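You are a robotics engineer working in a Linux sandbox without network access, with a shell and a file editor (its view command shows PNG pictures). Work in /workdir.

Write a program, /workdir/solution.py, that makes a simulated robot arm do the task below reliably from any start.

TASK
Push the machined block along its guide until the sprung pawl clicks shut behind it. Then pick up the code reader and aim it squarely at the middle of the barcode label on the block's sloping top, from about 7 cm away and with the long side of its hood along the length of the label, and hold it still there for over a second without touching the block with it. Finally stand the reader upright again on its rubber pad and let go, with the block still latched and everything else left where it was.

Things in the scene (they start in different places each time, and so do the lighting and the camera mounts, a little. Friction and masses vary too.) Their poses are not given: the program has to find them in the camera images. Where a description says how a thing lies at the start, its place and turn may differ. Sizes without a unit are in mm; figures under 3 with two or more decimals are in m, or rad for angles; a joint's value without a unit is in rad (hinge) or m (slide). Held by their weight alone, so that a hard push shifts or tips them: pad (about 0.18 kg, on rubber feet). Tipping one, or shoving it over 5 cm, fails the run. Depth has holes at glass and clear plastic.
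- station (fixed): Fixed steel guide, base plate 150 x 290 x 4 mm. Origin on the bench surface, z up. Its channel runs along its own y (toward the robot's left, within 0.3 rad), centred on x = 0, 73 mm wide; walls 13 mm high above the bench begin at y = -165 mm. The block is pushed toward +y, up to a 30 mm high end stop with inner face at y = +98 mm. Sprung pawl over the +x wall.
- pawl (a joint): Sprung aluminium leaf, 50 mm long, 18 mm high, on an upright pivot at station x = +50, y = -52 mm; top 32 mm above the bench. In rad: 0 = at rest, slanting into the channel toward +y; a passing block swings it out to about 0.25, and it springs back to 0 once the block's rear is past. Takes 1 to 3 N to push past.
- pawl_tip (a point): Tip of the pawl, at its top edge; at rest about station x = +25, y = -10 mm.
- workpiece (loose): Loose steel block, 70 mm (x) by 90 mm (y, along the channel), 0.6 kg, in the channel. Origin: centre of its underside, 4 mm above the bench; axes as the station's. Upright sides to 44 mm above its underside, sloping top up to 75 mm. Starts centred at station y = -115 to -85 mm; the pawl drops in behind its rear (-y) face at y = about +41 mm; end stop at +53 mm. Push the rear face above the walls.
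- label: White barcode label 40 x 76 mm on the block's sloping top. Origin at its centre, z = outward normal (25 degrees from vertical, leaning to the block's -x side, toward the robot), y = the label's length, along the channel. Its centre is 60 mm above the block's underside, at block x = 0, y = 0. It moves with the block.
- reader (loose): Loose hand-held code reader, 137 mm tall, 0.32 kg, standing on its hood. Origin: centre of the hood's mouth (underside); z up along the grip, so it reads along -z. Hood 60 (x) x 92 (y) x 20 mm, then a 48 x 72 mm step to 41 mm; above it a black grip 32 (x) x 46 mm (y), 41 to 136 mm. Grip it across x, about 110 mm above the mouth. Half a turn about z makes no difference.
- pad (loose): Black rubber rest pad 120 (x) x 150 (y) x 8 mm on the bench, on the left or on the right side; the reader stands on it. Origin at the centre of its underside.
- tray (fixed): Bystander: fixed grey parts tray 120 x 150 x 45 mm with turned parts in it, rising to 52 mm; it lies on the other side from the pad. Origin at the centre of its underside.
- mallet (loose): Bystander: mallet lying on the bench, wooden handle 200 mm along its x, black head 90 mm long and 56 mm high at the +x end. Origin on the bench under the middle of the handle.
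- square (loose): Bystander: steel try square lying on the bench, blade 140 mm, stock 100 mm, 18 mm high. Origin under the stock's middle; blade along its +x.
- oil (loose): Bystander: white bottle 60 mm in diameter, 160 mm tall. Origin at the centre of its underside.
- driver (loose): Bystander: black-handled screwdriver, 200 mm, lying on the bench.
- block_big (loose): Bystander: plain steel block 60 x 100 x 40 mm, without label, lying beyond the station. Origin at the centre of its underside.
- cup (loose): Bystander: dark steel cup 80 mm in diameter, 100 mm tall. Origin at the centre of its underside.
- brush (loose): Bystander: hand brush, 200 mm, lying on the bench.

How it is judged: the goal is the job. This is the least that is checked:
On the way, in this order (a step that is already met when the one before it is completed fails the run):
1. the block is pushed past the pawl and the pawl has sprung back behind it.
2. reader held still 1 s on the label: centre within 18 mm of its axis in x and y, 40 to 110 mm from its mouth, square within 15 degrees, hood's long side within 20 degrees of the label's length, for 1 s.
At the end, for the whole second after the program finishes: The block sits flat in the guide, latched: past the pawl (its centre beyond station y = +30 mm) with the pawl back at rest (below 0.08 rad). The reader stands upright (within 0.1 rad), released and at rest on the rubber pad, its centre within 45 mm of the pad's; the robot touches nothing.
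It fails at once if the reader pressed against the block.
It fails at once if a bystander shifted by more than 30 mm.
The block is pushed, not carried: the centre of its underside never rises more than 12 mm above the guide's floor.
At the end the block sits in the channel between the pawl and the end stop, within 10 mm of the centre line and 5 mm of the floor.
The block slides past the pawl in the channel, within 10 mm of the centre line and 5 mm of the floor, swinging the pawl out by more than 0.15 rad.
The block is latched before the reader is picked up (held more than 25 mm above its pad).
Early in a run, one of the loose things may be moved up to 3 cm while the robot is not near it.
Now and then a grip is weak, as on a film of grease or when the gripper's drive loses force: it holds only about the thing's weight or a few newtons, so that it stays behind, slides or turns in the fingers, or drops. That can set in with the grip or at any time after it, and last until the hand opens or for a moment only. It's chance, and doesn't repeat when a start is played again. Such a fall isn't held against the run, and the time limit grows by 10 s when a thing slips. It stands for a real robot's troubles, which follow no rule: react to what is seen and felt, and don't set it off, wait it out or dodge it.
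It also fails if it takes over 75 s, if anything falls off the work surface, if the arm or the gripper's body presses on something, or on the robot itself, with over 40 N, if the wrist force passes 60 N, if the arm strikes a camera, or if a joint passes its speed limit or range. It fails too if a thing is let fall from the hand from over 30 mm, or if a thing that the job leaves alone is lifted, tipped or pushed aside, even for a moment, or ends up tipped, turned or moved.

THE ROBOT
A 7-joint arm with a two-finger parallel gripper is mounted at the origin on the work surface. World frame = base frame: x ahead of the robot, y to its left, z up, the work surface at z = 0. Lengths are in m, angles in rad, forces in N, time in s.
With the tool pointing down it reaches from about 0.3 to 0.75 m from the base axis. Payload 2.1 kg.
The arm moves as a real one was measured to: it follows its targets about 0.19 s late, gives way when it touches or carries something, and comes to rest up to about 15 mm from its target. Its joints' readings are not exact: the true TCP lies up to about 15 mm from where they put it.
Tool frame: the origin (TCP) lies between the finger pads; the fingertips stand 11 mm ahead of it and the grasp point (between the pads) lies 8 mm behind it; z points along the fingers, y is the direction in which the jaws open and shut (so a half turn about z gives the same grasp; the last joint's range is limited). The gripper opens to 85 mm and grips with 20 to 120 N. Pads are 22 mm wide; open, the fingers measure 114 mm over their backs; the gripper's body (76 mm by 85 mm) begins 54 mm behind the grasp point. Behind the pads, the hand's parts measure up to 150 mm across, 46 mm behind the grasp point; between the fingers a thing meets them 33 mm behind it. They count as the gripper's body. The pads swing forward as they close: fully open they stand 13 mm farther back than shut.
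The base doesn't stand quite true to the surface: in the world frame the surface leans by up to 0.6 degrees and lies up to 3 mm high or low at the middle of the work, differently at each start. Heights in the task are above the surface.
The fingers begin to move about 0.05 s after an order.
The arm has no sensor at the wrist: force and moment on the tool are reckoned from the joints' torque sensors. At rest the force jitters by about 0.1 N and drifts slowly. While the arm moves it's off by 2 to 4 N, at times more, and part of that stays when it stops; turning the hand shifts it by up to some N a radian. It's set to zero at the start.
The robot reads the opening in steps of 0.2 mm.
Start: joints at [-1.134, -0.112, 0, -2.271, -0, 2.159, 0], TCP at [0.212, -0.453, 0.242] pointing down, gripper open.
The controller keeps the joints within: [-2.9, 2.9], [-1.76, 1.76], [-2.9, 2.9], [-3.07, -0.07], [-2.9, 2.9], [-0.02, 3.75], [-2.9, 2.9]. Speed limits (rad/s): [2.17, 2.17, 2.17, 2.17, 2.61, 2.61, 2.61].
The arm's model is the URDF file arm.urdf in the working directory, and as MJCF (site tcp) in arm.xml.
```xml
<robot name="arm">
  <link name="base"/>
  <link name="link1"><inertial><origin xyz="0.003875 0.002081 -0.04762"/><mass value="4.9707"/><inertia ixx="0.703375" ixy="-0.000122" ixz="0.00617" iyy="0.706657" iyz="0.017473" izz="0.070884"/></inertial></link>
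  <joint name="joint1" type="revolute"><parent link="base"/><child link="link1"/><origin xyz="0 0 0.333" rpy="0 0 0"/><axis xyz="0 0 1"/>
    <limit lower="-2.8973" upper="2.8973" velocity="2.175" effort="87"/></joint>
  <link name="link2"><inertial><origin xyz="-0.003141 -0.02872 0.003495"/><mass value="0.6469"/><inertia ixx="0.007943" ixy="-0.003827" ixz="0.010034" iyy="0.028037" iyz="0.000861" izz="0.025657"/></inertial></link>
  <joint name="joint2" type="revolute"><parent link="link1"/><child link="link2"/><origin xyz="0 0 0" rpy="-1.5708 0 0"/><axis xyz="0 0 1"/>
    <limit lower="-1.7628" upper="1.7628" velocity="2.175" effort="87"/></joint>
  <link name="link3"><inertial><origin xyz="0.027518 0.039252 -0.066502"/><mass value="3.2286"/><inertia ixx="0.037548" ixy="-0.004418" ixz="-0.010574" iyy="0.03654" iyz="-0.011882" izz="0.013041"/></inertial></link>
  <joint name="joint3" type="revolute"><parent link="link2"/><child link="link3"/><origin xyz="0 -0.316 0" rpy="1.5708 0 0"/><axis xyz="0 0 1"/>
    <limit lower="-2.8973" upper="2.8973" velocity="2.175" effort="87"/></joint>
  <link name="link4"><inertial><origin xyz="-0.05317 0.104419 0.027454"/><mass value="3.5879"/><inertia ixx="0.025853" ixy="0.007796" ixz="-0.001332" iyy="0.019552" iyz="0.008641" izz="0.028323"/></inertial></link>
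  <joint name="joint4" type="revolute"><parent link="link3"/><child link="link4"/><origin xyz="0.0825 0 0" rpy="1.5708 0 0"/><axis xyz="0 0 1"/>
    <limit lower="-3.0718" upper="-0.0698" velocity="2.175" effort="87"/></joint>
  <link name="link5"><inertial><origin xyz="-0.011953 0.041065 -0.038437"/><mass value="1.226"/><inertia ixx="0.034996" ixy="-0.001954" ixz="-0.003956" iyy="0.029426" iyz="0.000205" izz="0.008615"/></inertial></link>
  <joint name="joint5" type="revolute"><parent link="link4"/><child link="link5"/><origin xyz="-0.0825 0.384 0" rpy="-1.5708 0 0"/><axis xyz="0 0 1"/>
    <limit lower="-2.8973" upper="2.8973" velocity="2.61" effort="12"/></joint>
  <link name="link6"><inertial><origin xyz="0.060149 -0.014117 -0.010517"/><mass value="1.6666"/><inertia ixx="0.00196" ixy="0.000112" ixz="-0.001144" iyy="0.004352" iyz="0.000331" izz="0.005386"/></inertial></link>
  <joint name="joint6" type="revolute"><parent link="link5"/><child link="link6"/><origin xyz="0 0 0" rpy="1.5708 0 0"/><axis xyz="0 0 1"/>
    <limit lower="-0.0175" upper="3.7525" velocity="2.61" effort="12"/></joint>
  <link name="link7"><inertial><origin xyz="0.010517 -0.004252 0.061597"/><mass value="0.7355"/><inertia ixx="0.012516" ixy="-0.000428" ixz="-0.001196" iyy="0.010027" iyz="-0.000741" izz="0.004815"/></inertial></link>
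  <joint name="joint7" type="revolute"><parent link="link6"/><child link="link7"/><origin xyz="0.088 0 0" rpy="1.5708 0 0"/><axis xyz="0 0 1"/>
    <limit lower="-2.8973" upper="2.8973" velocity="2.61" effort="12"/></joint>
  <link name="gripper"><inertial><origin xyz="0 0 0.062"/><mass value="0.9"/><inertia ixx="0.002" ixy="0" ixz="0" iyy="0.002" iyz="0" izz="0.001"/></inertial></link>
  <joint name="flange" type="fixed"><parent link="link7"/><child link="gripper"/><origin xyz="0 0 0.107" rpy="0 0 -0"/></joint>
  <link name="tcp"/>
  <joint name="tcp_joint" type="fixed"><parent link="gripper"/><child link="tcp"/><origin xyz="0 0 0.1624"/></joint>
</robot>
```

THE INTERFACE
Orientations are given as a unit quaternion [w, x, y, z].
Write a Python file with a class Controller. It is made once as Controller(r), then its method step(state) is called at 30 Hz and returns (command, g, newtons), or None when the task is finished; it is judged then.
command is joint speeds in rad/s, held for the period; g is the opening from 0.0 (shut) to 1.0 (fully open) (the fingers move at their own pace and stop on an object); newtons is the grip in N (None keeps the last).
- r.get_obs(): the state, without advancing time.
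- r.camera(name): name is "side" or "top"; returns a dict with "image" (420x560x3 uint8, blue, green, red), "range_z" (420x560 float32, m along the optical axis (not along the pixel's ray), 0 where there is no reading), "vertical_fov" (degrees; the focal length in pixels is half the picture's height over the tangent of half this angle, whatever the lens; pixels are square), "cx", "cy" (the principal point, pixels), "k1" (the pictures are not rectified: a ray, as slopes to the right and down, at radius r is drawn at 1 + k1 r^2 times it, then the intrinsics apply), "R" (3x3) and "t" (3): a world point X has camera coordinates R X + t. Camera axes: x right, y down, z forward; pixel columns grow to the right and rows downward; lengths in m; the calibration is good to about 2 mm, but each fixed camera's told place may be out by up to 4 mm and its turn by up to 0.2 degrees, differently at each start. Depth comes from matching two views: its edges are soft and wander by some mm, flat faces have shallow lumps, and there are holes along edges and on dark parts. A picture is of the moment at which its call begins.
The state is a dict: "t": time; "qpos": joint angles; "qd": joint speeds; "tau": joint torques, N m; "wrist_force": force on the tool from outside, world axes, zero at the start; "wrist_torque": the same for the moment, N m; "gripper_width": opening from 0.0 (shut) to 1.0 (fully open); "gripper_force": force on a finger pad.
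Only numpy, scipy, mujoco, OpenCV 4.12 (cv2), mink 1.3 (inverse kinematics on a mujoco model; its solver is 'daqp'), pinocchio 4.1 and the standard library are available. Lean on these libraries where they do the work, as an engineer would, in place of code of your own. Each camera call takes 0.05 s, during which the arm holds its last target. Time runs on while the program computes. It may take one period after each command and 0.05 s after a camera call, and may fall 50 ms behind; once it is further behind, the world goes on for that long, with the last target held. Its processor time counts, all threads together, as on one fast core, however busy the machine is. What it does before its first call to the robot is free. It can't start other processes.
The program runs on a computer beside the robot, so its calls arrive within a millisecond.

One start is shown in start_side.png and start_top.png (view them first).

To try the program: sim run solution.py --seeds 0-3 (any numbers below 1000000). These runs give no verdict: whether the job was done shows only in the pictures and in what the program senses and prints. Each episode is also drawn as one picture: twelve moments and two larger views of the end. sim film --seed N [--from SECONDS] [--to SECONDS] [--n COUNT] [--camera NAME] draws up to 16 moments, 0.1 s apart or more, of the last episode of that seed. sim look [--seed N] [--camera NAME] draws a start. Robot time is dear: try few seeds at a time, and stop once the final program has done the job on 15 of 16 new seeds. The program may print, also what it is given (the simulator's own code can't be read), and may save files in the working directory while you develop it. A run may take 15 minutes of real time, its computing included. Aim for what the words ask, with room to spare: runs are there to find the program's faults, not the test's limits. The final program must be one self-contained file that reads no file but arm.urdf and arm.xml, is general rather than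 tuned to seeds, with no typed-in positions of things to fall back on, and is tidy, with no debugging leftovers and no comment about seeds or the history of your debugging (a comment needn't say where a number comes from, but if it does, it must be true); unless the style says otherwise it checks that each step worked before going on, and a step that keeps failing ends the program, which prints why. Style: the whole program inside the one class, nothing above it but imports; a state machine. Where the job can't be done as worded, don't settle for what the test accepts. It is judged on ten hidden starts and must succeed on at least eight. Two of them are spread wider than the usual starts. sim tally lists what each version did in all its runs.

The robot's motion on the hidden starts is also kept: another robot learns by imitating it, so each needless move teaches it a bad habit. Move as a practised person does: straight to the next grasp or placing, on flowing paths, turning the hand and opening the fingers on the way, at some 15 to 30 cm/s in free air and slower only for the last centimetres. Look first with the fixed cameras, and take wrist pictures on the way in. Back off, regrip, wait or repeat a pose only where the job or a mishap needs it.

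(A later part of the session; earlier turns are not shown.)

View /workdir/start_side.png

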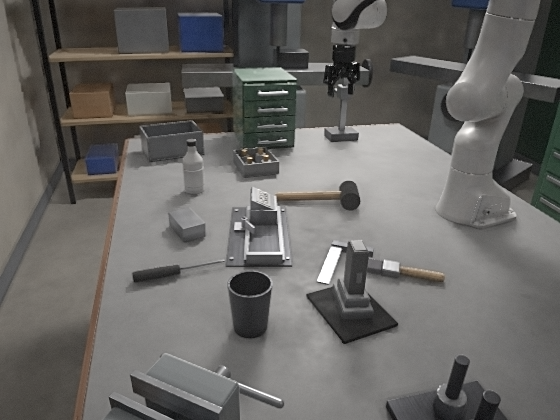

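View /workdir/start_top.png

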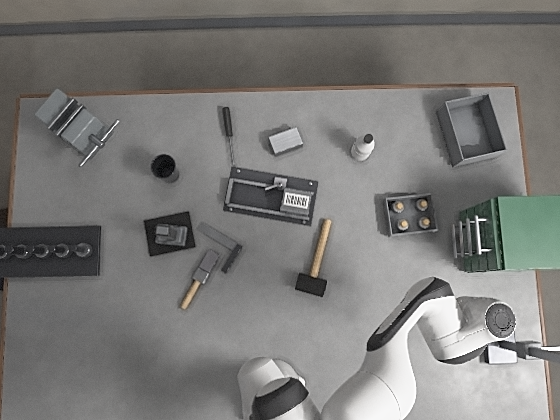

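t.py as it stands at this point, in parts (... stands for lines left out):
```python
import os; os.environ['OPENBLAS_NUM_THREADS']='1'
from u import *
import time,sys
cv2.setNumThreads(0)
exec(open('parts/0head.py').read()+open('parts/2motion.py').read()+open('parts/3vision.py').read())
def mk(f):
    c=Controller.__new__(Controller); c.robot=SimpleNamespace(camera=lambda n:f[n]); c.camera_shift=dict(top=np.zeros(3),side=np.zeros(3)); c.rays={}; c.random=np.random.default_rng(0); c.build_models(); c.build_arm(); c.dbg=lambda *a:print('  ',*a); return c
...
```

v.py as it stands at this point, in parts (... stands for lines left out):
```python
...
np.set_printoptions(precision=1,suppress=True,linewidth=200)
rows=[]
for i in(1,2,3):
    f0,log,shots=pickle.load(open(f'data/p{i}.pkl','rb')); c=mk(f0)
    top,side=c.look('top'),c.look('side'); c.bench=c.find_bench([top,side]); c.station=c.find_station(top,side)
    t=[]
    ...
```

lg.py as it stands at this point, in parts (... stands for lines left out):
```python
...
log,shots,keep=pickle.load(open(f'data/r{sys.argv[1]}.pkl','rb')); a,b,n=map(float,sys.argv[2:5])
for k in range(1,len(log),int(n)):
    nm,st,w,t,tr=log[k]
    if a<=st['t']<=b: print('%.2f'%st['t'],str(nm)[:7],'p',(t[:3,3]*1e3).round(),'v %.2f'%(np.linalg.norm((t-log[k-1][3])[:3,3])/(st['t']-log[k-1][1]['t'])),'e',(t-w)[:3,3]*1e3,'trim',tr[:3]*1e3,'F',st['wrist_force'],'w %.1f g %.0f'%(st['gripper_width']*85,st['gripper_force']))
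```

```bash
cd /workdir; cat > ident.py <<'E'
import os; os.environ['OPENBLAS_NUM_THREADS']='1'
import numpy as np,mujoco,pickle
from scipy.optimize import least_squares
from multiprocessing import Pool
np.set_printoptions(precision=3,suppress=True,linewidth=200)
KQ=np.array([40,30,50,25,35,25,10.]);DQ=np.array([4,6,5,5,3,2,1.])
class Arm:
    def __init__(s,p,q):
        s.m=m=mujoco.MjModel.from_xml_path('arm.xml'); m.opt.gravity[:]=0; m.opt.timestep=1/240; s.p=p
        m.dof_frictionloss[:]=p[7:14]; m.dof_damping[:]=DQ*p[5]; m.dof_solimp[:,:2]=.99,.999; s.d=mujoco.MjData(m); s.d.qpos[:]=q; mujoco.mj_forward(m,s.d); s.J=np.zeros((6,7)); s.kx=np.repeat(p[:2],3); s.dx=np.repeat(p[2:4],3)
    def step(s,qt,load=0):
        m,d,J=s.m,s.d,s.J; mujoco.mj_jacBody(m,d,J[:3],J[3:],8); e=qt-d.qpos
        d.qfrc_applied[:]=KQ*s.p[4]*e+J.T@(s.kx*(J@e)-s.dx*(J@d.qvel))-load*J[2]; mujoco.mj_step(m,d)
L=[]
for i in(1,2,3):
    log=pickle.load(open(f'data/p{i}.pkl','rb'))[1][1:]
    t=np.array([s['t'] for s,_ in log]); L.append((t,np.array([s['qpos'] for s,_ in log]),np.array([q for _,q in log])))
def res(x):
    p=np.exp(x);R=[]
    for t,q,qt in L:
        a=Arm(p,q[0]); T=np.arange(t[0],t[-1],1/240); tt=t[1:]
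        U=np.array([np.interp(T-p[6],tt,qt[:-1,j]) for j in range(7)]).T; Q=[]
        for u in U: Q.append(a.d.qpos.copy()); a.step(u)
        Q=np.array(Q); R.append(np.array([np.interp(t,T,Q[:,j]) for j in range(7)]).T-q)
    return np.concatenate(R).ravel()
if __name__=='__main__':
    x=np.log([400,15,37,2,1,1,.03,.8,1,.8,1,.7,.4,.5]); P=Pool(4)
    def jac(x):
        r=P.map(res,[x]+list(x+.02*np.eye(len(x)))); return (np.array(r[1:])-r[0]).T/.02
    print(res(x).reshape(-1,7).std(0)*1e3)
    o=least_squares(res,x,jac,max_nfev=14); print(np.exp(o.x),o.fun.reshape(-1,7).std(0)*1e3); np.save('data/armp.npy',np.exp(o.x))
E
time python ident.py
```

```text
[ 7.748 12.538  4.139 13.632  8.978 12.15  17.304]
[397.994  12.136  38.447   1.674   0.88    1.12    0.064   0.845   0.925   0.583   0.774   0.767   0.476   0.342] [1.968 1.902 1.406 1.486 0.809 1.502 0.92 ]

real	0m16.751s
user	0m46.439s
sys	0m0.457s
```

```bash
cd /workdir; python - <<'E'
s=open('parts/2motion.py').read()
a=s.index('    def start_servo'); b=s.index('    def follow')
s=s[:a]+'''    def start_servo(self):
        self.joints = self.smooth = self.commanded = np.array(self.obs["qpos"])
        self.smooth_rate = np.zeros(7)
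        self.recent = deque([self.joints] * 3, maxlen=3)
        self.wanted = self.forward(self.joints)
        self.trim = np.zeros(6)
        self.bias = np.zeros(6)
        self.load = 0.

    def servo(self, T, contact=None, trimming=True):
        """Command for one period. An integral trim takes out tracking errors, except along a contact."""
        self.wanted = T
        self.bias[:3] += .2 * (self.error_map @ self.errors - self.bias[:3]) * trimming
        miss = self.difference(self.forward(self.obs["qpos"]), self.forward(self.recent[0]))
        if contact is not None:
            miss[:3] -= contact * (contact @ miss[:3])
        gain = trimming * self.KI / (1 + (np.linalg.norm(self.velocity) / .15) ** 2)
        limit = np.repeat((.015, .06), 3)
        self.trim = np.clip(self.trim + gain * self.DT * miss, -limit, limit)
        self.joints = self.inverse(self.moved(T, -self.bias), self.joints)
        acceleration = 250 * (self.joints - self.smooth) - 24 * self.smooth_rate
        self.smooth_rate = self.smooth_rate + acceleration * self.DT
        self.smooth = self.smooth + self.smooth_rate * self.DT
        self.recent.append(self.smooth)
        speeds = (self.smooth + self.lead(acceleration) - self.commanded) / self.DT
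        speeds /= max(1, abs(speeds).max() / self.JOINT_RATE)
        self.commanded = self.commanded + speeds * self.DT
        return speeds, self.opening, self.GRIP_FORCE

    def lead(self, acceleration):
        """How far the soft arm's joint targets must run ahead to overcome inertia, friction and load."""
        J = self.jacobian(self.smooth)
        stiffness = np.diag(self.JOINT_STIFFNESS) + J.T * self.TOOL_STIFFNESS @ J
        damping = np.diag(self.JOINT_DAMPING) + J.T * self.TOOL_DAMPING @ J
        torque = (self.KM * self.arm.get_inertia_matrix() @ acceleration + damping @ self.smooth_rate
                  + self.JOINT_FRICTION * np.tanh(self.smooth_rate / self.EPS) + self.load * J[2])
        return np.linalg.solve(stiffness, torque) + np.linalg.pinv(self.jacobian(self.smooth, "tcp", "site"), .02) @ self.trim

'''+s[b:]
s=s.replace('''    def inverse(''','''    def jacobian(self, q, frame="gripper", kind="body"):
        """Jacobian in world axes, by default of the flange."""
        R = self.forward(q)[:3, :3]
        return np.kron(np.eye(2), R) @ self.arm.get_frame_jacobian(frame, kind)

    def inverse(''').replace('''self.tool[:3, :3] @ self.arm.get_frame_jacobian("tcp", "site")[:3]''','''self.jacobian(obs["qpos"], "tcp", "site")[:3]''')
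a=s.index('    def rest'); b=s.index('    def withdraw')
s=s[:a]+'''    def rest(self, seconds):
        for _ in range(round(seconds / self.DT)):
            yield self.servo(self.wanted, trimming=False)

'''+s[b:]
open('parts/2motion.py','w').write(s)
s=open('parts/0head.py').read()
s=s.replace("import Counter","import Counter, deque").replace("    LAG = .2\n","").replace('''    # Solids as''','''    # The arm's response, identified from its motion.
    JOINT_STIFFNESS = np.array([35., 26, 44, 22, 31, 22, 9])
    JOINT_DAMPING = np.array([4.5, 6.7, 5.6, 5.6, 3.4, 2.2, 1.1])
    JOINT_FRICTION = np.array([.85, .92, .58, .77, .77, .48, .34])
    TOOL_STIFFNESS = np.repeat((400., 12), 3)
    TOOL_DAMPING = np.repeat((38., 1.7), 3)

    # Solids as''')
open('parts/0head.py','w').write(s)
E
cat > tune.py <<'E'
from t import *
from ident import Arm,Pool
p0=np.load('data/armp.npy')
LOG=[pickle.load(open(f'data/r{i}.pkl','rb'))[0] for i in(0,1,2)]
def run(a):
  KI,KM,EPS=a; out=[]
  for fs in(.7,1,1.3):
    E=[];K=[];V=[]
    for log in LOG:
        c=mk({}); c.KI,c.KM,c.EPS=a; c.opening=1; p=p0.copy(); p[7:]*=fs; q=log[0][1]['qpos'].copy(); A=Arm(p,q); buf=deque([q]*15)
        ob=lambda:c.sense(dict(qpos=A.d.qpos.copy(),qd=A.d.qvel.copy(),gripper_width=1)); ob(); c.start_servo()
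        for k in range(len(log)-1):
            n=log[k][0]; ld=3.1*(n in('aim','read','put_back')); c.load=ld; ob(); v=c.servo(log[k][2])[0]; V.append(abs(v).max())
            for j in range(round((log[k+1][1]['t']-log[k][1]['t'])*240)-8): buf.append(q); A.step(buf.popleft(),ld)
            for j in range(8): q=q+v/240; buf.append(q); A.step(buf.popleft(),ld)
            e=np.linalg.norm((c.forward(A.d.qpos)-c.forward(c.recent[0]))[:3,3])*1e3; E.append(e)
            if log[k+1][0]!=n and log[k+1][0] in('push','grasp','read','release'): K.append(e)
    out+=[np.mean(E),np.max(E),np.mean(K),np.max(K)]
  return a,np.round(out,1),round(max(V),2)
for r in Pool(4).map(run,list(itertools.product((0,1,2),(.6,1),(.005,.02)))): print(*r)
E
python tune.py
```

```text
(0, 0.6, 0.005) [ 3.9 18.   3.1  6.2  2.9 16.7  1.8  4.5  2.6 15.3  1.7  3.9] 1.57
(0, 0.6, 0.02) [ 3.9 17.9  3.2  6.1  3.  16.5  2.   4.7  2.7 15.2  1.9  4.5] 1.57
(0, 1, 0.005) [ 3.5 18.7  2.2  3.9  2.4 17.3  1.1  2.1  2.3 16.   1.7  2. ] 1.57
(0, 1, 0.02) [ 3.5 18.6  2.3  3.7  2.6 17.2  1.6  2.4  2.5 15.9  2.2  2.8] 1.57
(1, 0.6, 0.005) [ 4.  17.9  3.1  5.1  3.2 16.5  2.5  4.   2.8 15.4  2.3  3.5] 1.55
(1, 0.6, 0.02) [ 4.  18.4  2.9  5.1  3.3 17.   2.3  4.2  2.9 16.   2.2  4.1] 1.55
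(1, 1, 0.005) [ 3.6 17.9  2.4  3.9  2.6 16.2  2.1  3.4  2.6 14.8  2.7  4.2] 1.55
(1, 1, 0.02) [ 3.5 17.8  2.4  4.2  2.7 15.8  2.5  4.2  2.9 14.6  3.2  5. ] 1.55
(2, 0.6, 0.005) [ 3.7 17.   3.7  4.8  3.3 15.3  3.5  4.5  3.2 14.3  3.2  4.5] 1.53
(2, 0.6, 0.02) [ 3.8 17.5  3.5  4.8  3.4 15.9  3.2  4.3  3.2 15.3  2.9  4.2] 1.54
(2, 1, 0.005) [ 3.2 16.7  2.3  3.4  2.6 15.1  2.5  3.8  2.7 14.3  2.8  4.4] 1.53
(2, 1, 0.02) [ 3.2 17.2  2.3  4.   2.7 15.1  2.8  4.4  2.9 14.5  3.1  4.7] 1.53
```

```bash
cd /workdir; python - <<'E'
s=open('parts/2motion.py').read()
s=s[:s.index('    def start_servo')]+'''    def start_servo(self):
        self.joints = self.smooth = self.commanded = np.array(self.obs["qpos"])
        self.smooth_rate = np.zeros(7)
        self.recent = deque([self.joints] * 3, maxlen=3)
        self.wanted = self.forward(self.joints)
        self.bias = np.zeros(3)
        self.load = 0.

    def servo(self, T):
        """Command for one period that takes the true tool smoothly towards pose T."""
        self.wanted = T
        self.bias += .2 * (self.error_map @ self.errors - self.bias)
        self.joints = self.inverse(self.pose(-self.bias) @ T, self.joints)
        return self.command()

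    def command(self):
        acceleration = 250 * (self.joints - self.smooth) - 24 * self.smooth_rate
        self.smooth_rate = self.smooth_rate + acceleration * self.DT
        self.smooth = self.smooth + self.smooth_rate * self.DT
        self.recent.append(self.smooth)
        speeds = (self.smooth + self.lead(acceleration) - self.commanded) / self.DT
        speeds /= max(1, abs(speeds).max() / self.JOINT_RATE)
        self.commanded = self.commanded + speeds * self.DT
        return speeds, self.opening, self.GRIP_FORCE

    def lead(self, acceleration):
        """How far the soft arm's joint targets must run ahead to overcome inertia, friction and load."""
        J = self.jacobian(self.smooth)
        stiffness = np.diag(self.JOINT_STIFFNESS) + J.T * self.TOOL_STIFFNESS @ J
        damping = np.diag(self.JOINT_DAMPING) + J.T * self.TOOL_DAMPING @ J
        torque = (self.arm.get_inertia_matrix() @ acceleration + damping @ self.smooth_rate
                  + self.JOINT_FRICTION * np.tanh(self.smooth_rate / .008) + self.load * J[2])
        low, high = self.arm.model.jnt_range.T
        return np.clip(np.linalg.solve(stiffness, torque), low + .03 - self.smooth, high - .03 - self.smooth)

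    def follow(self, poses, stop=None):
        """Run along the poses; returns whether the stop condition cut that short."""
        for T in poses:
            if stop and stop():
                return True
            yield self.servo(T)
        return False

    def presses(self, direction, newtons):
        """Stop condition: the tool presses along the direction this much harder than it does now."""
        before = np.array(self.obs["wrist_force"])
        return lambda: (before - self.obs["wrist_force"]) @ direction > newtons

    def stalled(self, direction, gap):
        """Whether something holds the tool still, this far short of where it should be."""
        behind = (self.forward(self.recent[0]) - self.forward(self.obs["qpos"]))[:3, 3]
        return behind @ direction > gap and self.velocity @ direction < .01

    def rest(self, seconds, until=None):
        """Hold the joints' targets."""
        for _ in range(round(seconds / self.DT)):
            yield self.command()
            if until and until():
                break

    def still(self):
        return np.linalg.norm(self.velocity) < .008

    def withdraw(self, distance):
        """Draw the hand back along its fingers."""
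        goal = self.wanted.copy()
        goal[:3, 3] = self.apply(self.tool, (0, 0, -distance))
        yield from self.follow(self.path(goal))

    def close_fingers(self):
        self.opening = 0.
        yield from self.rest(.8, until=lambda: self.obs["gripper_force"] > 10 or self.width < .033)
        yield from self.rest(.13)

    def open_fingers(self):
        self.opening, self.load = 1., 0.
        yield from self.rest(1., until=lambda: self.width > .065)

'''
s=s.replace("np.pad(marks, 3,","np.pad(marks, 5,").replace("radius=6","radius=7")
open('parts/2motion.py','w').write(s)

s=open('parts/0head.py').read()
s=s.replace("FINGER_LEAD = .013","FINGER_LEAD = .016\n    READER_WEIGHT = 3.1").replace("    PLATE =","    OPEN_FINGERS = (((0, -.050, -.020), (.011, .008, .025)), ((0, .050, -.020), (.011, .008, .025)))\n    PLATE =")
open('parts/0head.py','w').write(s)

s=open('parts/3vision.py').read()
a=s.index('    def blobs'); b=s.index('    def find_standing_reader')
s=s[:a]+'''    def scan(self, top):
        """World points of the top picture, and their heights above the bench: zero where the arm is."""
        points = self.cloud(top)
        heights = np.float32((points - self.bench[:3, 3]) @ self.bench[:3, 2] * (top.depth > 0))
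        heights = np.minimum(cv2.medianBlur(heights, 3), heights + .01)
        self.arm.update(self.obs["qpos"])
        joints = self.project(top, np.vstack([self.arm.data.xpos, self.tool[:3, 3]]))
        for a, b in itertools.pairwise(joints):
            cv2.line(heights, np.int32(a[:2]), np.int32(b[:2]), 0, round(.21 * top.focal / min(a[2], b[2])))
        heights[cv2.dilate(np.uint8(heights > .32), np.ones((13, 13))) > 0] = 0
        return points, heights

    def blobs(self, points, mask):
        """Point sets of the mask's patches that lie in the work area and are no larger than the reader."""
        mask = cv2.morphologyEx(np.uint8(mask), cv2.MORPH_OPEN, np.ones((3, 3)))
        _, labels, stats, _ = cv2.connectedComponentsWithStats(mask)
        for i in np.flatnonzero((stats[:, cv2.CC_STAT_AREA] > 30) & (stats[:, cv2.CC_STAT_AREA] < 2000)):
            blob = points[labels == i]
            middle = np.median(blob[:, :2], axis=0)
            if (middle > self.WORK_AREA[0]).all() and (middle < self.WORK_AREA[1]).all():
                yield blob

    def note_obstacles(self, points, heights):
        """Keep the points of everything that rises from the bench, except the reader."""
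        raised = points[::2, ::2][heights[::2, ::2] > .018]
        self.obstacles = raised[self.distances(self.reader, raised, self.READER) > .02]

'''+s[b:]
s=s.replace('''    def find_pad''','''    def find_fallen_reader(self, views, blobs):
        """Pose of the reader, standing or lying on either side, where one of the blobs is; or None."""
        found = []
        for blob in blobs:
            x, y = blob[:, :2].mean(axis=0)
            height = np.percentile(blob[:, 2], 95)
            if height > .115:
                x, y = np.median(blob[blob[:, 2] > height - .025, :2], axis=0)
                starts = [self.pose((x, y, height - .085), (0, 0, yaw)) for yaw in np.arange(6) * np.pi / 6]
            else:
                starts = [self.pose((x, y, max(level, height - below)), (0, 0, yaw)) @ self.pose(turn=over)
                          for over, level, below in (((0, 1.69, 0), .026, .033), ((1.76, 0, 0), .039, .05))
                          for yaw in np.arange(12) * np.pi / 6]
            found += [self.fit(self.reader_model, T @ self.pose((0, 0, -.055)), views, (.005,) * 3 + (.12,) * 3,
                               rounds=2, pivot=(0, 0, .055)) for T in starts]
        for count in (5, 2):
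            found = [self.fit(self.reader_model, f.T, views, (.004,) * 3 + (.08,) * 3, rounds=8, pivot=(0, 0, .055))
                     for f in sorted(found, key=lambda f: -f.merit)[:count]]
        best = max(found, key=lambda f: f.merit, default=None)
        return best.T if best and best.score > .55 else None

    def find_pad''')
s=s.replace("best and best.merit > .55","best and best.score > .58").replace("edges=edges, depth=depth, merit","edges=edges, score=edges + .3 * depth, merit")
s=s.replace("Returns the pose with its edge and depth scores in the view that shows it best.","Returns the pose T, its mean merit over the views, and its edges and whole score in the best view.")
open('parts/3vision.py','w').write(s)

s=open('parts/1states.py').read()
s=s[:s.index('    # ------------------------------------------------------------------ states')]
s=s.replace('''        self.failures = Counter()
''','''        self.departure = []
        self.is_latched = self.is_read = False
        self.failures = Counter()
        self.sense(r.get_obs())
        self.start_servo()
''')
s+='''    # ------------------------------------------------------------------ states

    def survey(self):
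        """Find the bench, the station, the block, the reader, the pad and the hand."""
        views = top, side = self.look("top"), self.look("side")
        self.bench = self.find_bench(views)
        self.station = self.find_station(top, side)
        yield self.command()
        if self.station is None:
            return self.retry(self.survey, "the station is not to be seen")
        self.block_y = self.find_block(views, -.16, -.04)
        if self.block_y is None:
            return self.retry(self.survey, "the block is not to be seen")
        points, heights = self.scan(top)
        tall = [np.median(blob, axis=0) for blob in self.blobs(points, heights > .115)]
        reader = self.find_standing_reader(views, [place for place in tall if place[2] < .165])
        if reader is None or not self.find_pad(views, reader):
            return self.retry(self.survey, "the reader is not to be seen on its pad")
        self.reader = self.reader_at_start = self.handier(reader, self.grasp_pose(np.eye(4)))
        self.note_obstacles(points, heights)
        self.background = heights * (np.linalg.norm(points[..., :2] - reader[:2, 3], axis=2) > .07)
        self.calibrate_hand(side)
        return self.reach_block

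    def reach_block(self):
        """Swing the shut fingers down behind the block, checking on the way that it has not moved."""
        self.opening = 0.
        early, late = self.split(self.plan_push_approach(), .13)
        yield from self.follow(early)
        seen = self.find_block([self.look("side")], self.block_y - .045, self.block_y + .044)
        if seen is not None and abs(seen - self.block_y) > .012:
            late = self.bend(late, self.pose(self.station[:3, 1] * (seen - self.block_y)) @ late[-1])
            self.block_y = seen
        if (yield from self.follow(late, stop=self.presses(-self.UP, 12))):
            yield from self.withdraw(.1)
            return self.retry(self.reach_block, "the fingers met something behind the block")
        return self.push

    def push(self):
        """Push the block along the channel until the end stop holds it."""
        along = self.station[:3, 1]
        jammed = self.presses(along, 35)

        def block_y(tool):
            return (tool - self.station)[:3, 3] @ along + self.FINGER_LEAD + self.BLOCK_HALF_LENGTH

        def stopped():
            return jammed() or (block_y(self.tool) > self.BLOCK_LATCHED_Y and self.stalled(along, .018))

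        goal = self.pose(along * (self.BLOCK_STOP_Y + .05 - block_y(self.wanted))) @ self.wanted
        yield from self.follow(self.path(goal, slow_out=.03, slow_in=.06, slow=.06, cruise=.15), stop=stopped)
        self.block_y = min(block_y(self.tool), self.BLOCK_STOP_Y)
        if self.block_y < self.BLOCK_LATCHED_Y - .01:
            yield from self.withdraw(.1)
            return self.retry(self.reach_block, "the block stuck short of the end stop")
        self.update_standing_reader([self.look("top"), self.look("side")])
        behind = self.tool[:3, 3] - .015 * along
        self.departure = [behind + .005 * self.UP, behind + .15 * self.UP]
        return self.reach_reader

    def reach_reader(self):
        """Bring the open hand around the standing reader's grip, and see that the block is latched."""
        goal = self.grasp_pose(self.reader)
        poses = self.path(goal, [*self.departure, self.apply(goal, (0, 0, -.11))],
                          slow_in=.015, slow=.06, turning=(.07, .07))
        self.departure = []
        risen = np.argmax(poses[:, 2, 3] > .1)
        early, late = self.split(poses[risen:], .075)
        yield from self.follow(poses[:risen])
        self.opening = 1.
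        yield from self.follow(early)
        side = self.look("side")
        self.calibrate_hand(side)
        self.update_standing_reader([side])
        late = self.bend(late, self.grasp_pose(self.reader))
        if (yield from self.follow(late, stop=self.presses(-self.UP, 12))):
            yield from self.withdraw(.08)
            return self.retry(self.search, "the hand met something on its way to the reader's grip")
        self.is_latched = self.is_latched or self.sees_latched(self.look("top"), side)
        if not self.is_latched:
            yield from self.withdraw(.1)
            return self.retry(self.reach_block, "the pawl has not shut behind the block")
        return self.grasp

    def grasp(self):
        """Close the fingers on the reader's grip."""
        yield from self.close_fingers()
        self.held = self.centred(np.linalg.inv(self.tool) @ self.reader)
        if abs(self.width - 2 * abs(self.held[1, :3]) @ self.READER[2][1]) > .005:
            yield from self.open_fingers()
            yield from self.withdraw(.08)
            return self.retry(self.search, "the fingers did not close on the reader's grip")
        self.held_at_first, self.load = self.held, self.READER_WEIGHT
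        return self.put_back if self.is_read or self.held_askew() else self.lift

    def lift(self):
        """Start for the label, and see that the reader comes along firmly held."""
        goal = self.aim_pose()
        poses = self.path(goal, [self.over(self.wanted, goal)], slow_out=.01, slow=.08, turning=(.06, .02))
        lifted = np.argmax(poses[:, 2, 3] > poses[0, 2, 3] + .045)
        if (yield from self.follow(poses[:lifted], stop=self.emptied)):
            return self.recover
        if self.watch_reader() == "slipped" or self.obs["gripper_force"] < self.GRIP_FORCE / 4:
            return self.retry(self.put_back, "the grip on the reader is weak")
        self.course = poses[lifted:]
        return self.carry

    def carry(self):
        """Carry the reader to the label, correcting the aim from a picture taken on the way in."""
        early, late = self.split(self.course, .10)
        if (yield from self.follow(early, stop=self.emptied)):
            return self.recover
        if self.watch_reader() == "slipped" and not self.secure():
            return self.retry(self.put_back, "the reader is sliding out of the fingers")
        if (yield from self.follow(self.bend(late, self.aim_pose()), stop=self.emptied)):
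            return self.recover
        return self.read

    def read(self):
        """Hold the reader still over the label, checking its aim before, during and after."""
        yield from self.rest(.8, until=self.still)
        for pause, allowed in ((0, .007), (self.READ_TIME / 2, .011), (self.READ_TIME / 2, .011)):
            yield from self.rest(pause, until=self.emptied)
            if self.emptied():
                return self.recover
            sight = self.watch_reader()
            if sight == "unseen":
                return self.retry(self.read, "the reader is not to be seen over the label")
            if sight == "slipped" and not self.secure():
                return self.retry(self.put_back, "the reader is sliding out of the fingers")
            label = np.linalg.inv(self.tool @ self.held) @ self.block_at(self.block_y) @ self.label_on_block
            miss = abs(label[:3, 3] + self.READ_DISTANCE * self.UP)
            if sight == "slipped" or max(miss * (1, 1, .6)) > allowed or min(abs(label.diagonal())) < np.cos(.12):
                return self.retry(self.correct_aim, "the reader is off the label")
        self.is_read = True
        self.find_pad([self.look("top")], self.pad)
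        return self.put_back

    def correct_aim(self):
        goal = self.moved(self.wanted, self.difference(self.tool, self.aim_pose()))
        goal[:3, 3] += self.error_map @ self.errors - self.bias
        yield from self.follow(self.path(goal, cruise=.08), stop=self.emptied)
        return self.read

    def put_back(self):
        """Carry the reader to its pad and lower it until the pad takes its weight."""
        rest, via = self.plan_return()
        if rest is None:
            return self.give_up("there is no way to stand the reader on its pad")

        def pressed_down():
            return self.pose(-.04 * self.UP) @ rest @ np.linalg.inv(self.held)

        poses = self.path(pressed_down(), via, slow_in=.052, slow=.04, turning=(.06 * self.held_askew(), .1))
        early, late = self.split(poses, .11)
        if len(early):
            if (yield from self.follow(early, stop=self.emptied)):
                return self.recover
            self.watch_reader()
            late = self.bend(late, pressed_down())
        stopped = yield from self.follow(late, stop=lambda: self.emptied() or (
            (self.tool @ self.held - rest)[2, 3] < .02 and self.stalled(-self.UP, .007)))
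        if self.emptied():
            return self.recover
        if not stopped and not self.stalled(-self.UP, .02):
            return self.retry(self.put_back, "the reader has not come down on its pad")
        self.reader = rest
        return self.release

    def release(self):
        """Let go, draw back, and see that the reader stands on its pad."""
        yield from self.open_fingers()
        yield from self.withdraw(.075)
        if not self.update_standing_reader([self.look("side")]) or not self.on_pad():
            return self.retry(self.search, "the reader is not standing on its pad")
        return self.next_for_reader()

    def finish(self):
        yield from self.rest(.5, until=self.still)
        if not self.sees_latched(self.look("top"), self.look("side")):
            return self.give_up("the block is no longer seen to be latched")
        print("Done: the block is latched, the label was read and the reader stands on its pad.")

    def recover(self):
        """The reader has left the fingers: see whether it still stands on its pad."""
        yield from self.open_fingers()
        yield from self.rest(.5, until=self.still)
        standing = self.update_standing_reader([self.look("side")]) and self.on_pad()
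        return self.retry(self.next_for_reader() if standing else self.search, "the reader slipped from the fingers")

    def search(self):
        """Move the arm out of the top camera's way, and find the reader however it has come to rest."""
        bearing = np.arctan2(self.tool[1, 3], self.tool[0, 3])
        bearing += -.9 if bearing > -.2 else .9
        aside = self.pose(turn=(0, 0, bearing)) @ self.pose((.42, 0, .32), (np.pi, 0, 0))
        yield from self.follow(self.path(aside, [np.r_[self.wanted[:2, 3], .3]], turning=(.05, 0)))
        yield from self.rest(.5, until=self.still)
        views = [self.look("top"), self.look("side")]
        points, heights = self.scan(views[0])
        new = heights - self.background > .016
        new[new] = self.distances(self.block_at(self.block_y), points[new], [self.BLOCK]) > .01
        reader = self.find_fallen_reader(views, sorted(self.blobs(points, new), key=len)[-2:])
        if reader is None:
            return self.retry(self.search, "the reader is nowhere to be seen")
        self.reader = reader
        self.note_obstacles(points, heights)
        self.find_pad(views, self.pad)
        return self.next_for_reader()

    def reach_fallen_reader(self):
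        """Bring the open hand slantwise around the grip of the lying reader."""
        poses = self.plan_fallen_grasp()
        if poses is None:
            return self.give_up("the fallen reader lies where the hand cannot take it")
        early, late = self.split(poses, .07)
        yield from self.follow(early)
        self.calibrate_hand(self.look("side"))
        if (yield from self.follow(late, stop=self.presses(-self.UP, 12))):
            yield from self.withdraw(.08)
            return self.retry(self.search, "the hand met something on its way to the reader's grip")
        return self.grasp

    def next_for_reader(self):
        """The state that follows from where the free reader is."""
        if self.reader[2, 2] < .85:
            return self.reach_fallen_reader
        if self.is_read and self.on_pad():
            return self.finish
        self.reader = self.handier(self.reader, self.grasp_pose(np.eye(4)))
        return self.reach_reader

    # ---------------------------------------------------------------- planning

    def grasp_pose(self, reader):
        return reader @ self.pose((0, 0, self.GRASP_HEIGHT)) @ self.DOWN

    def handier(self, reader, tool_on_reader):
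        """The reader's pose or its half turn: the one that turns the hand less and spares the wrist's limit."""
        def effort(T):
            tool = T @ tool_on_reader
            heading = self.attitude(tool)[2]
            wrist = heading - np.arctan2(tool[1, 3], tool[0, 3])
            return abs(heading - self.attitude(self.wanted)[2]) + 100 * max(abs(wrist) - 2.6, 0)

        return min((reader, reader @ self.HALF_TURN), key=effort)

    def like_reader(self, T):
        """The pose T or its half turn, whichever faces the way the reader does."""
        return T if T[:3, 1] @ self.reader[:3, 1] > 0 else T @ self.HALF_TURN

    def aim_pose(self):
        """Tool pose that aims the held reader at the label."""
        reader = self.block_at(self.block_y) @ self.label_on_block @ self.pose((0, 0, self.READ_DISTANCE))
        tool_on_reader = np.linalg.inv(self.held)
        return self.handier(reader, tool_on_reader) @ tool_on_reader

    def over(self, low, high):
        """Via point above the low pose, from which the carried reader clears all things up to the high one."""
        tall = self.obstacles[self.obstacles[:, 2] > .09]
        line = np.linspace(low[:2, 3], high[:2, 3], 12)
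        passed = np.linalg.norm(tall[:, None, :2] - line, axis=2).min(axis=1) < .08
        return np.r_[low[:2, 3], max(high[2, 3] + .01, .23, tall[passed, 2].max(initial=0) + .15)]

    @staticmethod
    def distances(T, points, boxes):
        """Distance from each point to a set of boxes at pose T."""
        local = (points - T[:3, 3]) @ T[:3, :3]
        return np.min([np.linalg.norm(np.maximum(abs(local - c) - h, 0), axis=1) for c, h in boxes], axis=0)

    def room(self, T, boxes):
        return self.distances(T, self.obstacles, boxes).min(initial=1)

    def plan_push_approach(self):
        """Path to behind the block, with the fingertips leading and the hand leaning away from tall things."""
        behind = (-.003, self.block_y - self.BLOCK_HALF_LENGTH - self.FINGER_LEAD - .022, .040)
        hand = np.linalg.inv(self.station) @ self.like_reader(self.station) @ self.DOWN
        options = []
        for back, sideways in itertools.product((.25, .12), (0, -.2, .2, -.4, .4)):
            goal = self.station @ self.pose(behind, (back, sideways, 0)) @ hand
            room = min(self.room(self.pose(rise * self.UP) @ goal, self.HAND) for rise in (0, .04))
            options.append((min(room, .05) - .02 * abs(sideways) + .06 * back, goal))
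        goal = max(options, key=lambda option: option[0])[1]
        return self.path(goal, [goal[:3, 3] + .17 * self.UP], slow_in=.015, slow=.08, turning=(0, .06))

    def reach(self, poses, q):
        """The joints at the end of a path that starts from joints q; None if the arm cannot follow it safely."""
        for T in poses[::-3][::-1]:
            before, q = q, self.inverse(T, q, 3)
            miss = abs(self.difference(self.forward(q), T))
            if miss[:3].max() > .004 or miss[3:].max() > .03 or abs(q - before).max() > 3 * self.DT * self.JOINT_RATE:
                return None
        wrist = self.arm.data.xpos[5:8]
        gaps = np.linalg.norm(self.obstacles[:, None] - wrist, axis=2)
        clear = gaps.min(initial=1) > .1 and wrist[:, 2].min() > .11 and np.hypot(*wrist[:, :2].T).min() > .27
        return q if clear and self.room(poses[-1], self.HAND) > .008 else None

    def rest_pose(self, turn=0.):
        """The reader standing in the middle of its pad, turned from how it stood at the start."""
        x, y, _ = self.pad[:3, :3].T @ self.reader_at_start[:3, 0]
        return self.pad @ self.pose((0, 0, .008), (0, 0, np.arctan2(y, x) + turn))

    def plan_return(self):
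        """Where to stand the held reader, and the via points on the way there."""
        if self.held_askew():
            return self.plan_righting(self.wanted, self.joints, self.held)
        tool_on_reader = np.linalg.inv(self.held)
        rest = self.rest_pose()
        if self.reader[:3, 0] @ rest[:3, 0] < .9:
            rest = self.handier(rest, tool_on_reader)
        goal = rest @ tool_on_reader
        if np.linalg.norm((goal - self.wanted)[:2, 3]) < .06:
            return rest, [goal[:3, 3] + .03 * self.UP]
        rise = [self.over(self.wanted, goal)] if self.wanted[2, 3] < .2 else []
        return rest, [*rise, self.over(goal, self.wanted)]

    def plan_righting(self, start, q, held):
        """Rest pose and via points for a reader that is held askew; the pose is None if there is no way."""
        tool_on_reader = np.linalg.inv(held)
        rests = sorted((self.rest_pose(turn) for turn in np.arange(12) * np.pi / 6),
                       key=lambda T: np.linalg.norm(self.attitude(T @ tool_on_reader) - self.attitude(start)))
        for rest in rests:
            goal = rest @ tool_on_reader
            via = [self.over(start, goal), self.over(goal, start)]
            if (self.room(goal @ self.pose((0, 0, -.075)), self.HAND) > .03
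                    and self.reach(self.path(goal, via, turning=(.06, .06), start=start), q) is not None):
                return rest, via
        return None, []

    def plan_fallen_grasp(self):
        """Path to a grasp of the lying reader from which it can be stood on its pad, or None."""
        quarters = [self.reader @ self.pose(turn=(0, 0, i * np.pi / 2)) for i in range(4)]
        reader = max(quarters, key=lambda T: T[2, 1])
        for slant, height, flip in itertools.product((1., 1.25, .8, 1.5), (.105, .12, .085), (np.eye(4), self.HALF_TURN)):
            goal = reader @ self.pose((0, .004 + max(.105 - height, 0) / 2, height), (-slant, 0, 0)) @ self.DOWN @ flip
            top_corners = self.apply(np.linalg.inv(goal) @ self.reader, self.corners(self.READER[2]))
            if top_corners[:, 2].min() < -.038 or self.room(goal, self.OPEN_FINGERS) < .003:
                continue
            before = self.apply(goal, (0, 0, -.09))
            poses = self.path(goal, [np.r_[before[:2], .25], before], slow_in=.025, turning=(0, .12))
            q = self.reach(poses, self.joints)
            if q is not None and self.plan_righting(goal, q, np.linalg.inv(goal) @ self.reader)[0] is not None:
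                return poses
        return None

    # ---------------------------------------------------------------- checking

    def calibrate_hand(self, side):
        """Find the hand in the side picture, and update the joints' and cameras' errors (Kalman filter)."""
        found = self.fit(self.hand_model(self.width), self.tool, [side], (.006, .006, .006, 0, 0, 0), rounds=4)
        surprise = (found.T - self.tool)[:3, 3]
        H = self.error_map
        trust = np.linalg.inv(H @ self.doubt @ H.T + .002 ** 2 * np.eye(3))
        if found.edges > .35 and surprise @ trust @ surprise < 25:
            gain = self.doubt @ H.T @ trust
            self.errors = self.errors + gain @ surprise
            self.doubt = self.doubt - gain @ H @ self.doubt
            self.sense(self.obs)

    def update_standing_reader(self, views):
        """See whether the reader stands where it is thought to; if it stands nearby, take note of that."""
        found = self.fit(self.reader_model, self.reader, views, (.003, .003, .001, 0, 0, .03), rounds=3, tries=150)
        if found.score > .62 and np.linalg.norm((found.T - self.reader)[:3, 3]) < .007:
            return True
        reader = self.find_standing_reader(views, [self.reader[:3, 3]], doubt=.018)
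        if reader is not None:
            self.reader = self.like_reader(reader)
        return reader is not None

    def on_pad(self):
        return self.reader[2, 2] > np.cos(.08) and np.linalg.norm((self.reader - self.pad)[:2, 3]) < .03

    def sees_latched(self, top, side):
        """See that the block is past the pawl and, unless the arm hides it, that the pawl is at rest."""
        seen = self.find_block([top, side], self.block_y - .04, self.block_y + .019)
        if seen is None:
            return False
        self.block_y = seen
        # The bright leaf at or near rest, against the dark floor a little further into the channel.
        swings = np.add.outer((0, -.2), np.linspace(-.06, .06, 5))[..., None] - np.arctan2(.025, .042)
        radius = np.linspace(.035, .047, 5)
        x, y = (.050 + radius * np.sin(swings)).ravel(), (-.052 + radius * np.cos(swings)).ravel()
        column, row, depth = self.project(top, self.apply(self.station, np.c_[x, y, .032 + 0 * x])).T
        leaf, floor = self.sample(top.light, column, row).reshape(2, 5, 5).mean(axis=2)
        hidden = np.mean(self.sample(top.depth, column, row, cv2.INTER_NEAREST) < depth - .1) > .6
        self.dbg('pawl', round(seen, 4), round((leaf - floor).max(), 2), hidden)
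        return seen > self.BLOCK_LATCHED_Y and (hidden or (leaf - floor).max() > .15)

    def centred(self, held):
        """The reader's pose in the hand once the jaws have centred it and squared it to their pads."""
        across = held[:3, np.argmax(abs(held[1, :3]))]
        squared = self.pose(turn=np.cross(across * np.sign(across[1]), (0, 1, 0))) @ held
        squared[1, 3] = 0
        return squared

    def emptied(self):
        return self.width < .024

    def held_askew(self):
        return self.held[2, 2] > -np.cos(.6)

    def secure(self):
        """Whether most of the pads still bear on the reader's grip, and it hangs nearly straight."""
        _, sideways, up = np.linalg.inv(self.held)[:3, 3]
        return up < self.GRASP_HEIGHT + .016 and abs(sideways) < .018 and self.held[2, 2] < -np.cos(.3)

    def watch_reader(self):
        """Update the reader's pose in the hand from the side picture: "firm", "slipped" or "unseen"."""
        side = self.look("side")
        self.calibrate_hand(side)
        expected, pivot = self.tool @ self.held, np.linalg.inv(self.held)[:3, 3]
        near = self.fit(self.reader_model, expected, [side], (.003, .003, .003, 0, 0, 0), rounds=3, tries=150)
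        far = self.fit(self.reader_model, expected @ self.pose((0, 0, -.012)), [side],
                       (.002, .002, .012, *.15 * abs(self.held[1, :3])), tries=400, pivot=pivot)
        shift = (near.T - expected)[:3, 3]
        sight = (expected[:3, 3] - side.eye) / np.linalg.norm(expected[:3, 3] - side.eye)
        shift -= .7 * sight * (sight @ shift)
        self.dbg('held', (near.T - expected)[:3, 3] * 1e3, round(near.score, 2), 'far', self.difference(expected, far.T) * np.repeat((1e3, 100), 3), round(far.score, 2), 'label', (np.linalg.inv(near.T) @ self.block_at(self.block_y) @ self.label_on_block)[:3, 3] * 1e3)
        if max(near.score, far.score) < .45:
            return "unseen"
        if far.score > near.score + .06 or np.linalg.norm(shift) > .008:
            self.held = np.linalg.inv(self.tool) @ max(near, far, key=lambda f: f.score).T
            return "slipped"
        self.held = np.linalg.inv(self.tool) @ self.pose(.6 * shift) @ expected
        return "firm"

'''
s=s.replace("self.held_at_first, self.load = self.held, self.READER_WEIGHT","self.load = self.READER_WEIGHT")
open('parts/1states.py','w').write(s)
E
sed -i 's/cruise=CRUISE, turning=(0., 0.)):/cruise=CRUISE, turning=(0., 0.), start=None):/; s/^        start = self.wanted$/        start = self.wanted if start is None else start/' parts/2motion.py
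sed -i 's/^    PLATE =/    BLOCK = ((0, 0, .0375), (.035, .045, .0375))\n    PLATE =/' parts/0head.py
sed -i 's/s.tool,s.trim))/s.tool,s.bias.copy()))/' parts/dev.py; sed -i "s/'trim',tr\[:3\]\*1e3,//" lg.py
sh go.sh 3-6
```

```text
seed 3: ran (17.92 s, 0.33 s of it while the program computed)
  peaks (forces smoothed over 0.04 s; joint_speed as a share of its limit): {'wrist_N': 16.72, 'joint_speed': 0.53}
  printed:
      0.05 -> survey miss [ 0. -0.  0. -0.  0.  0.] F [0. 0. 0.] w 84.9 by 0.0
      0.20 hand [-2.  -1.7 -1.1]
      0.20 -> reach_block miss [-2.2 -2.  -1.1 -0.   0.  -0.2] F [-0.3 -0.1  0.2] w 84.9 by -100.0
      3.32 -> push miss [-0.   0.  -0.8  0.2  0.3 -0. ] F [-3.  -3.  -1.7] w 0.0 by -100.0
      5.63 -> reach_reader miss [  4.9 -25.9  -2.3  -1.2  -0.8  -1.4] F [ -3.6 -14.7   4.4] w -0.0 by 52.1
      7.75 hand [-3.5 -1.7 -2.7]
      8.57 pawl 0.0531 1.58 False
      8.57 -> grasp miss [ 1.7 -2.3 -0.3 -0.1  0.2 -0.5] F [-1.1 -0.2 -3.1] w 84.9 by 53.1
      9.18 -> lift miss [ 2.  -1.9 -1.  -0.1  0.1 -0.4] F [-2.7 -1.3 -0. ] w 31.4 by 53.1
      9.72 held [-2.8 -0.9  0.5] 0.8 far [-2.6 -0.8  1.  -0.2  0.1 -0. ] 0.8 label [-179.9  254.7   41.9]
      9.72 -> carry miss [  1.2   0.3 -34.9  -0.2   0.8  -1.3] F [-0.9 -2.2 -7.3] w 31.4 by 53.1
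      10.70 held [-1.8 -0.5  2.1] 0.75 far [-1.9  0.4  1.6  1.5 -0.2  0.4] 0.75 label [-31.4 129.9 -66.9]
      11.32 -> read miss [-1.6  1.  -3.5 -0.3  1.2 -0.9] F [-1.6 -3.3 -7.5] w 31.4 by 53.1
      11.45 held [-1.9  1.5 -0.2] 0.78 far [-2.   3.9 -0.2  2.8  0.2  1.3] 0.79 label [ -7.4  -3.3 -68.8]
      12.20 held [-0.3  1.8 -0.4] 0.77 far [-0.5  2.9 -0.7  1.9  0.1  0.9] 0.78 label [ -7.4  -1.8 -68.9]
      12.95 held [ 0.1  0.6 -0.1] 0.78 far [ 0.1  3.1 -0.7  2.9  0.2  1.4] 0.79 label [ -7.6  -2.7 -69.1]
      13.00 -> put_back miss [-3.2 -4.2 -2.5 -0.5  1.  -0.4] F [-2.5 -0.8 -7.2] w 31.4 by 53.1
      14.38 held [ 0.2 -1.6 -0.9] 0.73 far [ 0.8 -0.3 -0.2  1.4 -0.6  0.1] 0.74 label [-138.9  232.8  -35.4]
      15.37 -> release miss [ 1.5 -0.7 12.7  0.1  0.1 -0.4] F [-4.1 -3.4  7.1] w 31.4 by 53.1
      16.33 -> finish miss [ 1.7  0.7 -5.7  0.1 -0.  -0.5] F [-0.2 -0.2 -2.1] w 84.9 by 53.1
      16.57 pawl 0.0531 1.55 False
    Done: the block is latched, the label was read and the reader stands on its pad.
      16.57 -> None miss [ 0.8 -0.2 -2.2 -0.1  0.2 -0.5] F [-2.4 -1.3 -2.6] w 84.9 by 53.1
seed 4: ran (20.48 s, 0.3 s of it while the program computed)
  peaks (forces smoothed over 0.04 s; joint_speed as a share of its limit): {'wrist_N': 15.5, 'joint_speed': 0.47}
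  printed:
      0.05 -> survey miss [-0. -0.  0. -0. -0. -0.] F [0. 0. 0.] w 84.9 by 0.0
      0.19 hand [-1.7 -5.6 -5.2]
      0.19 -> reach_block miss [-1.9 -5.9 -5.2 -0.   0.   0. ] F [ 0.1 -0.   0.1] w 84.9 by -102.0
      3.35 -> push miss [-0.5 -0.1 -1.1  0.1  0.4 -0.2] F [3.2 2.9 2.7] w 0.0 by -102.0
      5.67 -> reach_reader miss [ -5.7 -26.   -1.5  -1.6   0.8  -0.5] F [-6.2 -7.9  6.9] w 0.0 by 50.9
      8.28 hand [-1.6 -6.  -9.6]
      9.10 pawl 0.0539 1.75 False
      9.10 -> grasp miss [ 0.   0.9 -0.4  0.3  0.1 -0.1] F [2.  1.3 1.9] w 84.9 by 53.9
      9.72 -> lift miss [-0.4  0.4 -1.8  0.2  0.2 -0.2] F [2.6 1.4 2.6] w 32.1 by 53.9
      10.25 held [ 3.9 -4.   0.7] 0.74 far [ 2.8 -0.6  0.4  2.3  0.3 -0. ] 0.75 label [217.8 577.8  40.5]
      10.25 -> carry miss [ -0.3  -3.6 -35.4   0.4   0.6   0.1] F [ 0.6  0.7 -5.9] w 32.1 by 53.9
      12.30 held [-7.9 -5.3  0. ] 0.75 far [-8.7 -7.7 -0.5 -1.4  0.2 -0.5] 0.76 label [ 20.1 151.3 -63.2]
      12.92 -> read miss [-0.3 -5.1 -5.9  0.   1.  -0.3] F [-0.2  3.  -3.1] w 32.1 by 53.9
      13.05 held [-5.3 -8.3 -1. ] 0.79 far [-5.4 -8.6 -1.1 -2.4  0.6 -1.1] 0.76 label [  8.7  10.1 -66. ]
      13.80 held [-2.5 -6.8 -3.2] 0.77 far [-2.8 -7.6 -3.  -1.3  0.3 -0.6] 0.78 label [  8.4  11.  -65.6]
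      14.55 held [-2.1 -5.7 -3.4] 0.78 far [-1.7 -4.9 -3.1  0.8 -0.2  0.4] 0.78 label [  8.9  11.1 -65.5]
      14.60 -> put_back miss [-2.3  0.3 -4.5  0.1  0.9 -0.5] F [ 2.3  4.3 -3.3] w 32.1 by 53.9
      17.02 held [ 4.5  3.6 -0.5] 0.74 far [ 4.5  4.5 -0.5  0.5  0.1  0. ] 0.75 label [198.6 524.9 -36.8]
      17.93 -> release miss [ 0.5  0.8 12.5  0.3  0.1 -0.2] F [0.1 6.1 8.5] w 32.1 by 53.9
      18.90 -> finish miss [ 1.  -1.7 -6.1  0.   0.  -0.3] F [ 2.2 -0.2  1.9] w 84.9 by 53.9
      19.13 pawl 0.0539 1.5 False
    Done: the block is latched, the label was read and the reader stands on its pad.
      19.13 -> None miss [-0.  -0.8 -2.5  0.2  0.3 -0.3] F [ 1.7  0.8 -1.4] w 84.9 by 53.9
seed 5: ran (19.89 s, 0.36 s of it while the program computed)
  peaks (forces smoothed over 0.04 s; joint_speed as a share of its limit): {'wrist_N': 11.3, 'joint_speed': 0.49}
  printed:
      0.05 -> survey miss [-0. -0.  0. -0. -0. -0.] F [0. 0. 0.] w 84.9 by 0.0
      0.18 hand [ 0.8 -1.9 -4.1]
      0.18 -> reach_block miss [ 0.5 -2.1 -4.1 -0.  -0.   0. ] F [ 0.  -0.2  0. ] w 84.9 by -100.0
      2.88 -> push miss [ 0.3  0.2  0.1  0.2  0.2 -0.1] F [ 1.2 -1.3  0.8] w 0.0 by -100.0
      5.09 -> reach_reader miss [  1.8 -25.5  -3.8  -2.4  -1.2  -1.2] F [  1.8 -10.1   0. ] w -0.0 by 46.7
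      7.88 hand [-6.  -1.2 -4. ]
      8.69 pawl 0.0527 1.24 False
      8.69 -> grasp miss [ 1.  -2.9 -0.5 -0.3  0.3 -0.4] F [ 2.7 -1.6  1.4] w 84.9 by 52.7
      9.31 -> lift miss [ 1.4 -2.5 -1.2 -0.2  0.2 -0.4] F [ 2.4 -1.8  4.1] w 31.9 by 52.7
      9.84 held [-3.  -0.6 -0.7] 0.85 far [-3.6  0.2  0.4  0.5 -0.1 -0. ] 0.85 label [ 177.3 -466.5   40.7]
      9.84 -> carry miss [  1.1   1.2 -33.6  -0.3   0.8  -0.6] F [ 1.7 -1.7 -5.6] w 31.9 by 52.7
      11.46 held [-1.6 -0.6  0.4] 0.76 far [-2.9 -2.5  0.1 -3.1  0.2 -1. ] 0.75 label [  28.9 -132.6  -67.6]
      12.04 -> read miss [-2.3  6.2 -5.1  0.2  1.5 -0.3] F [ 0.4 -2.  -6.5] w 31.9 by 52.7
      12.21 held [-1.3  1.4 -0.3] 0.79 far [-1.1 -0.3  0.  -2.4 -0.  -1.1] 0.82 label [  8.9   0.7 -65.5]
    12.2 s: the reader is off the label; trying again
      12.21 -> correct_aim miss [-2.7 -2.1 -6.4 -0.   1.5 -0.1] F [ 1.2 -0.  -3.5] w 31.9 by 52.7
      12.72 -> read miss [-3.4 -1.1 -6.9  0.   1.7 -0.2] F [-0.1 -0.5 -3.7] w 31.9 by 52.7
      12.82 held [ 0.9  0.9 -0.4] 0.82 far [ 1.2  2.  -0.4  1.2  0.   0.6] 0.81 label [ -0.8  -1.3 -71.3]
      13.57 held [ 0.5  1.9 -0.8] 0.81 far [1.4 2.7 0.  1.2 0.  0.6] 0.83 label [ -0.7  -2.4 -71.4]
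      14.32 held [1.2 0.5 0. ] 0.8 far [ 1.1  2.  -0.4  2.   0.   0.9] 0.8 label [ -1.5  -1.5 -71.7]
      14.38 -> put_back miss [-3.9 -1.5 -3.  -0.   1.3 -0.1] F [-0.1 -1.8 -4.5] w 31.9 by 52.7
      16.36 held [-0.2 -0.6  0.1] 0.81 far [-0.7 -0.8  0.2  0.3 -0.1  0. ] 0.8 label [ 151.8 -421.7  -42.2]
      17.34 -> release miss [ 0.4 -1.8 12.7 -0.1  0.3 -0.3] F [-0.3 -1.6  7.7] w 31.9 by 52.7
      18.31 -> finish miss [ 1.4 -0.  -6.1  0.   0.2 -0.5] F [2.9 0.7 1.3] w 84.9 by 52.7
      18.54 pawl 0.0527 1.25 False
    Done: the block is latched, the label was read and the reader stands on its pad.
      18.54 -> None miss [ 0.4 -0.9 -2.6 -0.2  0.5 -0.5] F [ 2.4 -0.4 -1.1] w 84.9 by 52.7
seed 6: ran (17.54 s, 0.26 s of it while the program computed)
  peaks (forces smoothed over 0.04 s; joint_speed as a share of its limit): {'wrist_N': 17.47, 'joint_speed': 0.32}
  printed:
      0.05 -> survey miss [ 0.  0. -0.  0.  0.  0.] F [0. 0. 0.] w 84.9 by 0.0
      0.19 hand [-2.2 -1.7 -4.8]
      0.19 -> reach_block miss [-2.4 -2.  -4.8 -0.   0.   0. ] F [ 0.  -0.1  0.1] w 84.9 by -98.0
      3.11 -> push miss [ 0.   0.1 -0.5  0.1  0.4 -0.1] F [ 0.3 -1.1  1.5] w 0.0 by -98.0
      5.39 -> reach_reader miss [ -0.5 -27.3  -2.9  -1.    0.1  -1.4] F [ -6.9 -13.3   7.4] w 0.0 by 49.8
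      7.54 hand [-6.3 -1.4 -2.6]
      8.36 pawl 0.0488 1.17 False
      8.36 -> grasp miss [ 1.1 -2.8 -0.6 -0.4  0.2 -0.3] F [-1.4  0.8  0.8] w 84.9 by 48.8
      8.97 -> lift miss [ 1.8 -2.1 -1.4 -0.2  0.1 -0.3] F [-0.7  0.9  2.8] w 31.2 by 48.8
      9.51 held [-2.9 -0.8  1.8] 0.76 far [-3.4 -0.7  1.1  1.9  0.7 -0. ] 0.78 label [  29.5 -332.3   38.4]
      9.51 -> carry miss [  1.4   0.4 -33.9  -0.4   1.    0.4] F [-0.8 -0.2 -5.1] w 31.2 by 48.8
      10.46 held [-2.3 -1.9  0.8] 0.84 far [-2.  -1.   0.8  0.5  0.   0.1] 0.85 label [  50.4 -132.6  -81.5]
      11.04 -> read miss [-2.9  2.5 -4.7 -0.6  1.5 -0.5] F [-0.3 -2.2 -1.8] w 31.2 by 48.8
      11.18 held [-0.6 -2.4  2.1] 0.87 far [ 0.3 -0.1  1.7  2.2 -0.2  1. ] 0.87 label [  5.7   7.6 -67.5]
      11.93 held [-0.3 -0.9  0.6] 0.85 far [ 0.5  1.1 -0.3  2.1 -0.2  0.9] 0.86 label [  6.2   6.1 -67.9]
      12.68 held [0.7 0.1 1. ] 0.84 far [ 0.8  0.5 -0.2  0.5 -0.   0.2] 0.86 label [  5.3   5.8 -68.2]
      12.72 -> put_back miss [-2.9 -3.4 -5.8 -0.5  1.2 -0.4] F [ 0.4 -1.3 -1.3] w 31.2 by 48.8
      14.04 held [-1.2  2.3 -2.3] 0.76 far [-1.3  4.3 -2.7  2.7  0.8  0.2] 0.8 label [  39.  -276.6  -45.6]
      14.99 -> release miss [ 0.2 -0.7 12.5 -0.1  0.2 -0. ] F [-4.  -1.9  9.9] w 31.2 by 48.8
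      15.96 -> finish miss [ 0.7  0.2 -6.  -0.1  0.2 -0.1] F [-0.8 -1.1  0.5] w 84.9 by 48.8
      16.19 pawl 0.0548 1.12 False
    Done: the block is latched, the label was read and the reader stands on its pad.
      16.19 -> None miss [-0.2 -0.7 -2.5 -0.3  0.4 -0.1] F [-1.9 -0.2  0.5] w 84.9 by 54.8
seed 3 drawn, picture: /workdir/pics/film_22_3.png
seed 4 drawn, picture: /workdir/pics/film_22_4.png
seed 5 drawn, picture: /workdir/pics/film_22_5.png
seed 6 drawn, picture: /workdir/pics/film_22_6.png
4 run
```

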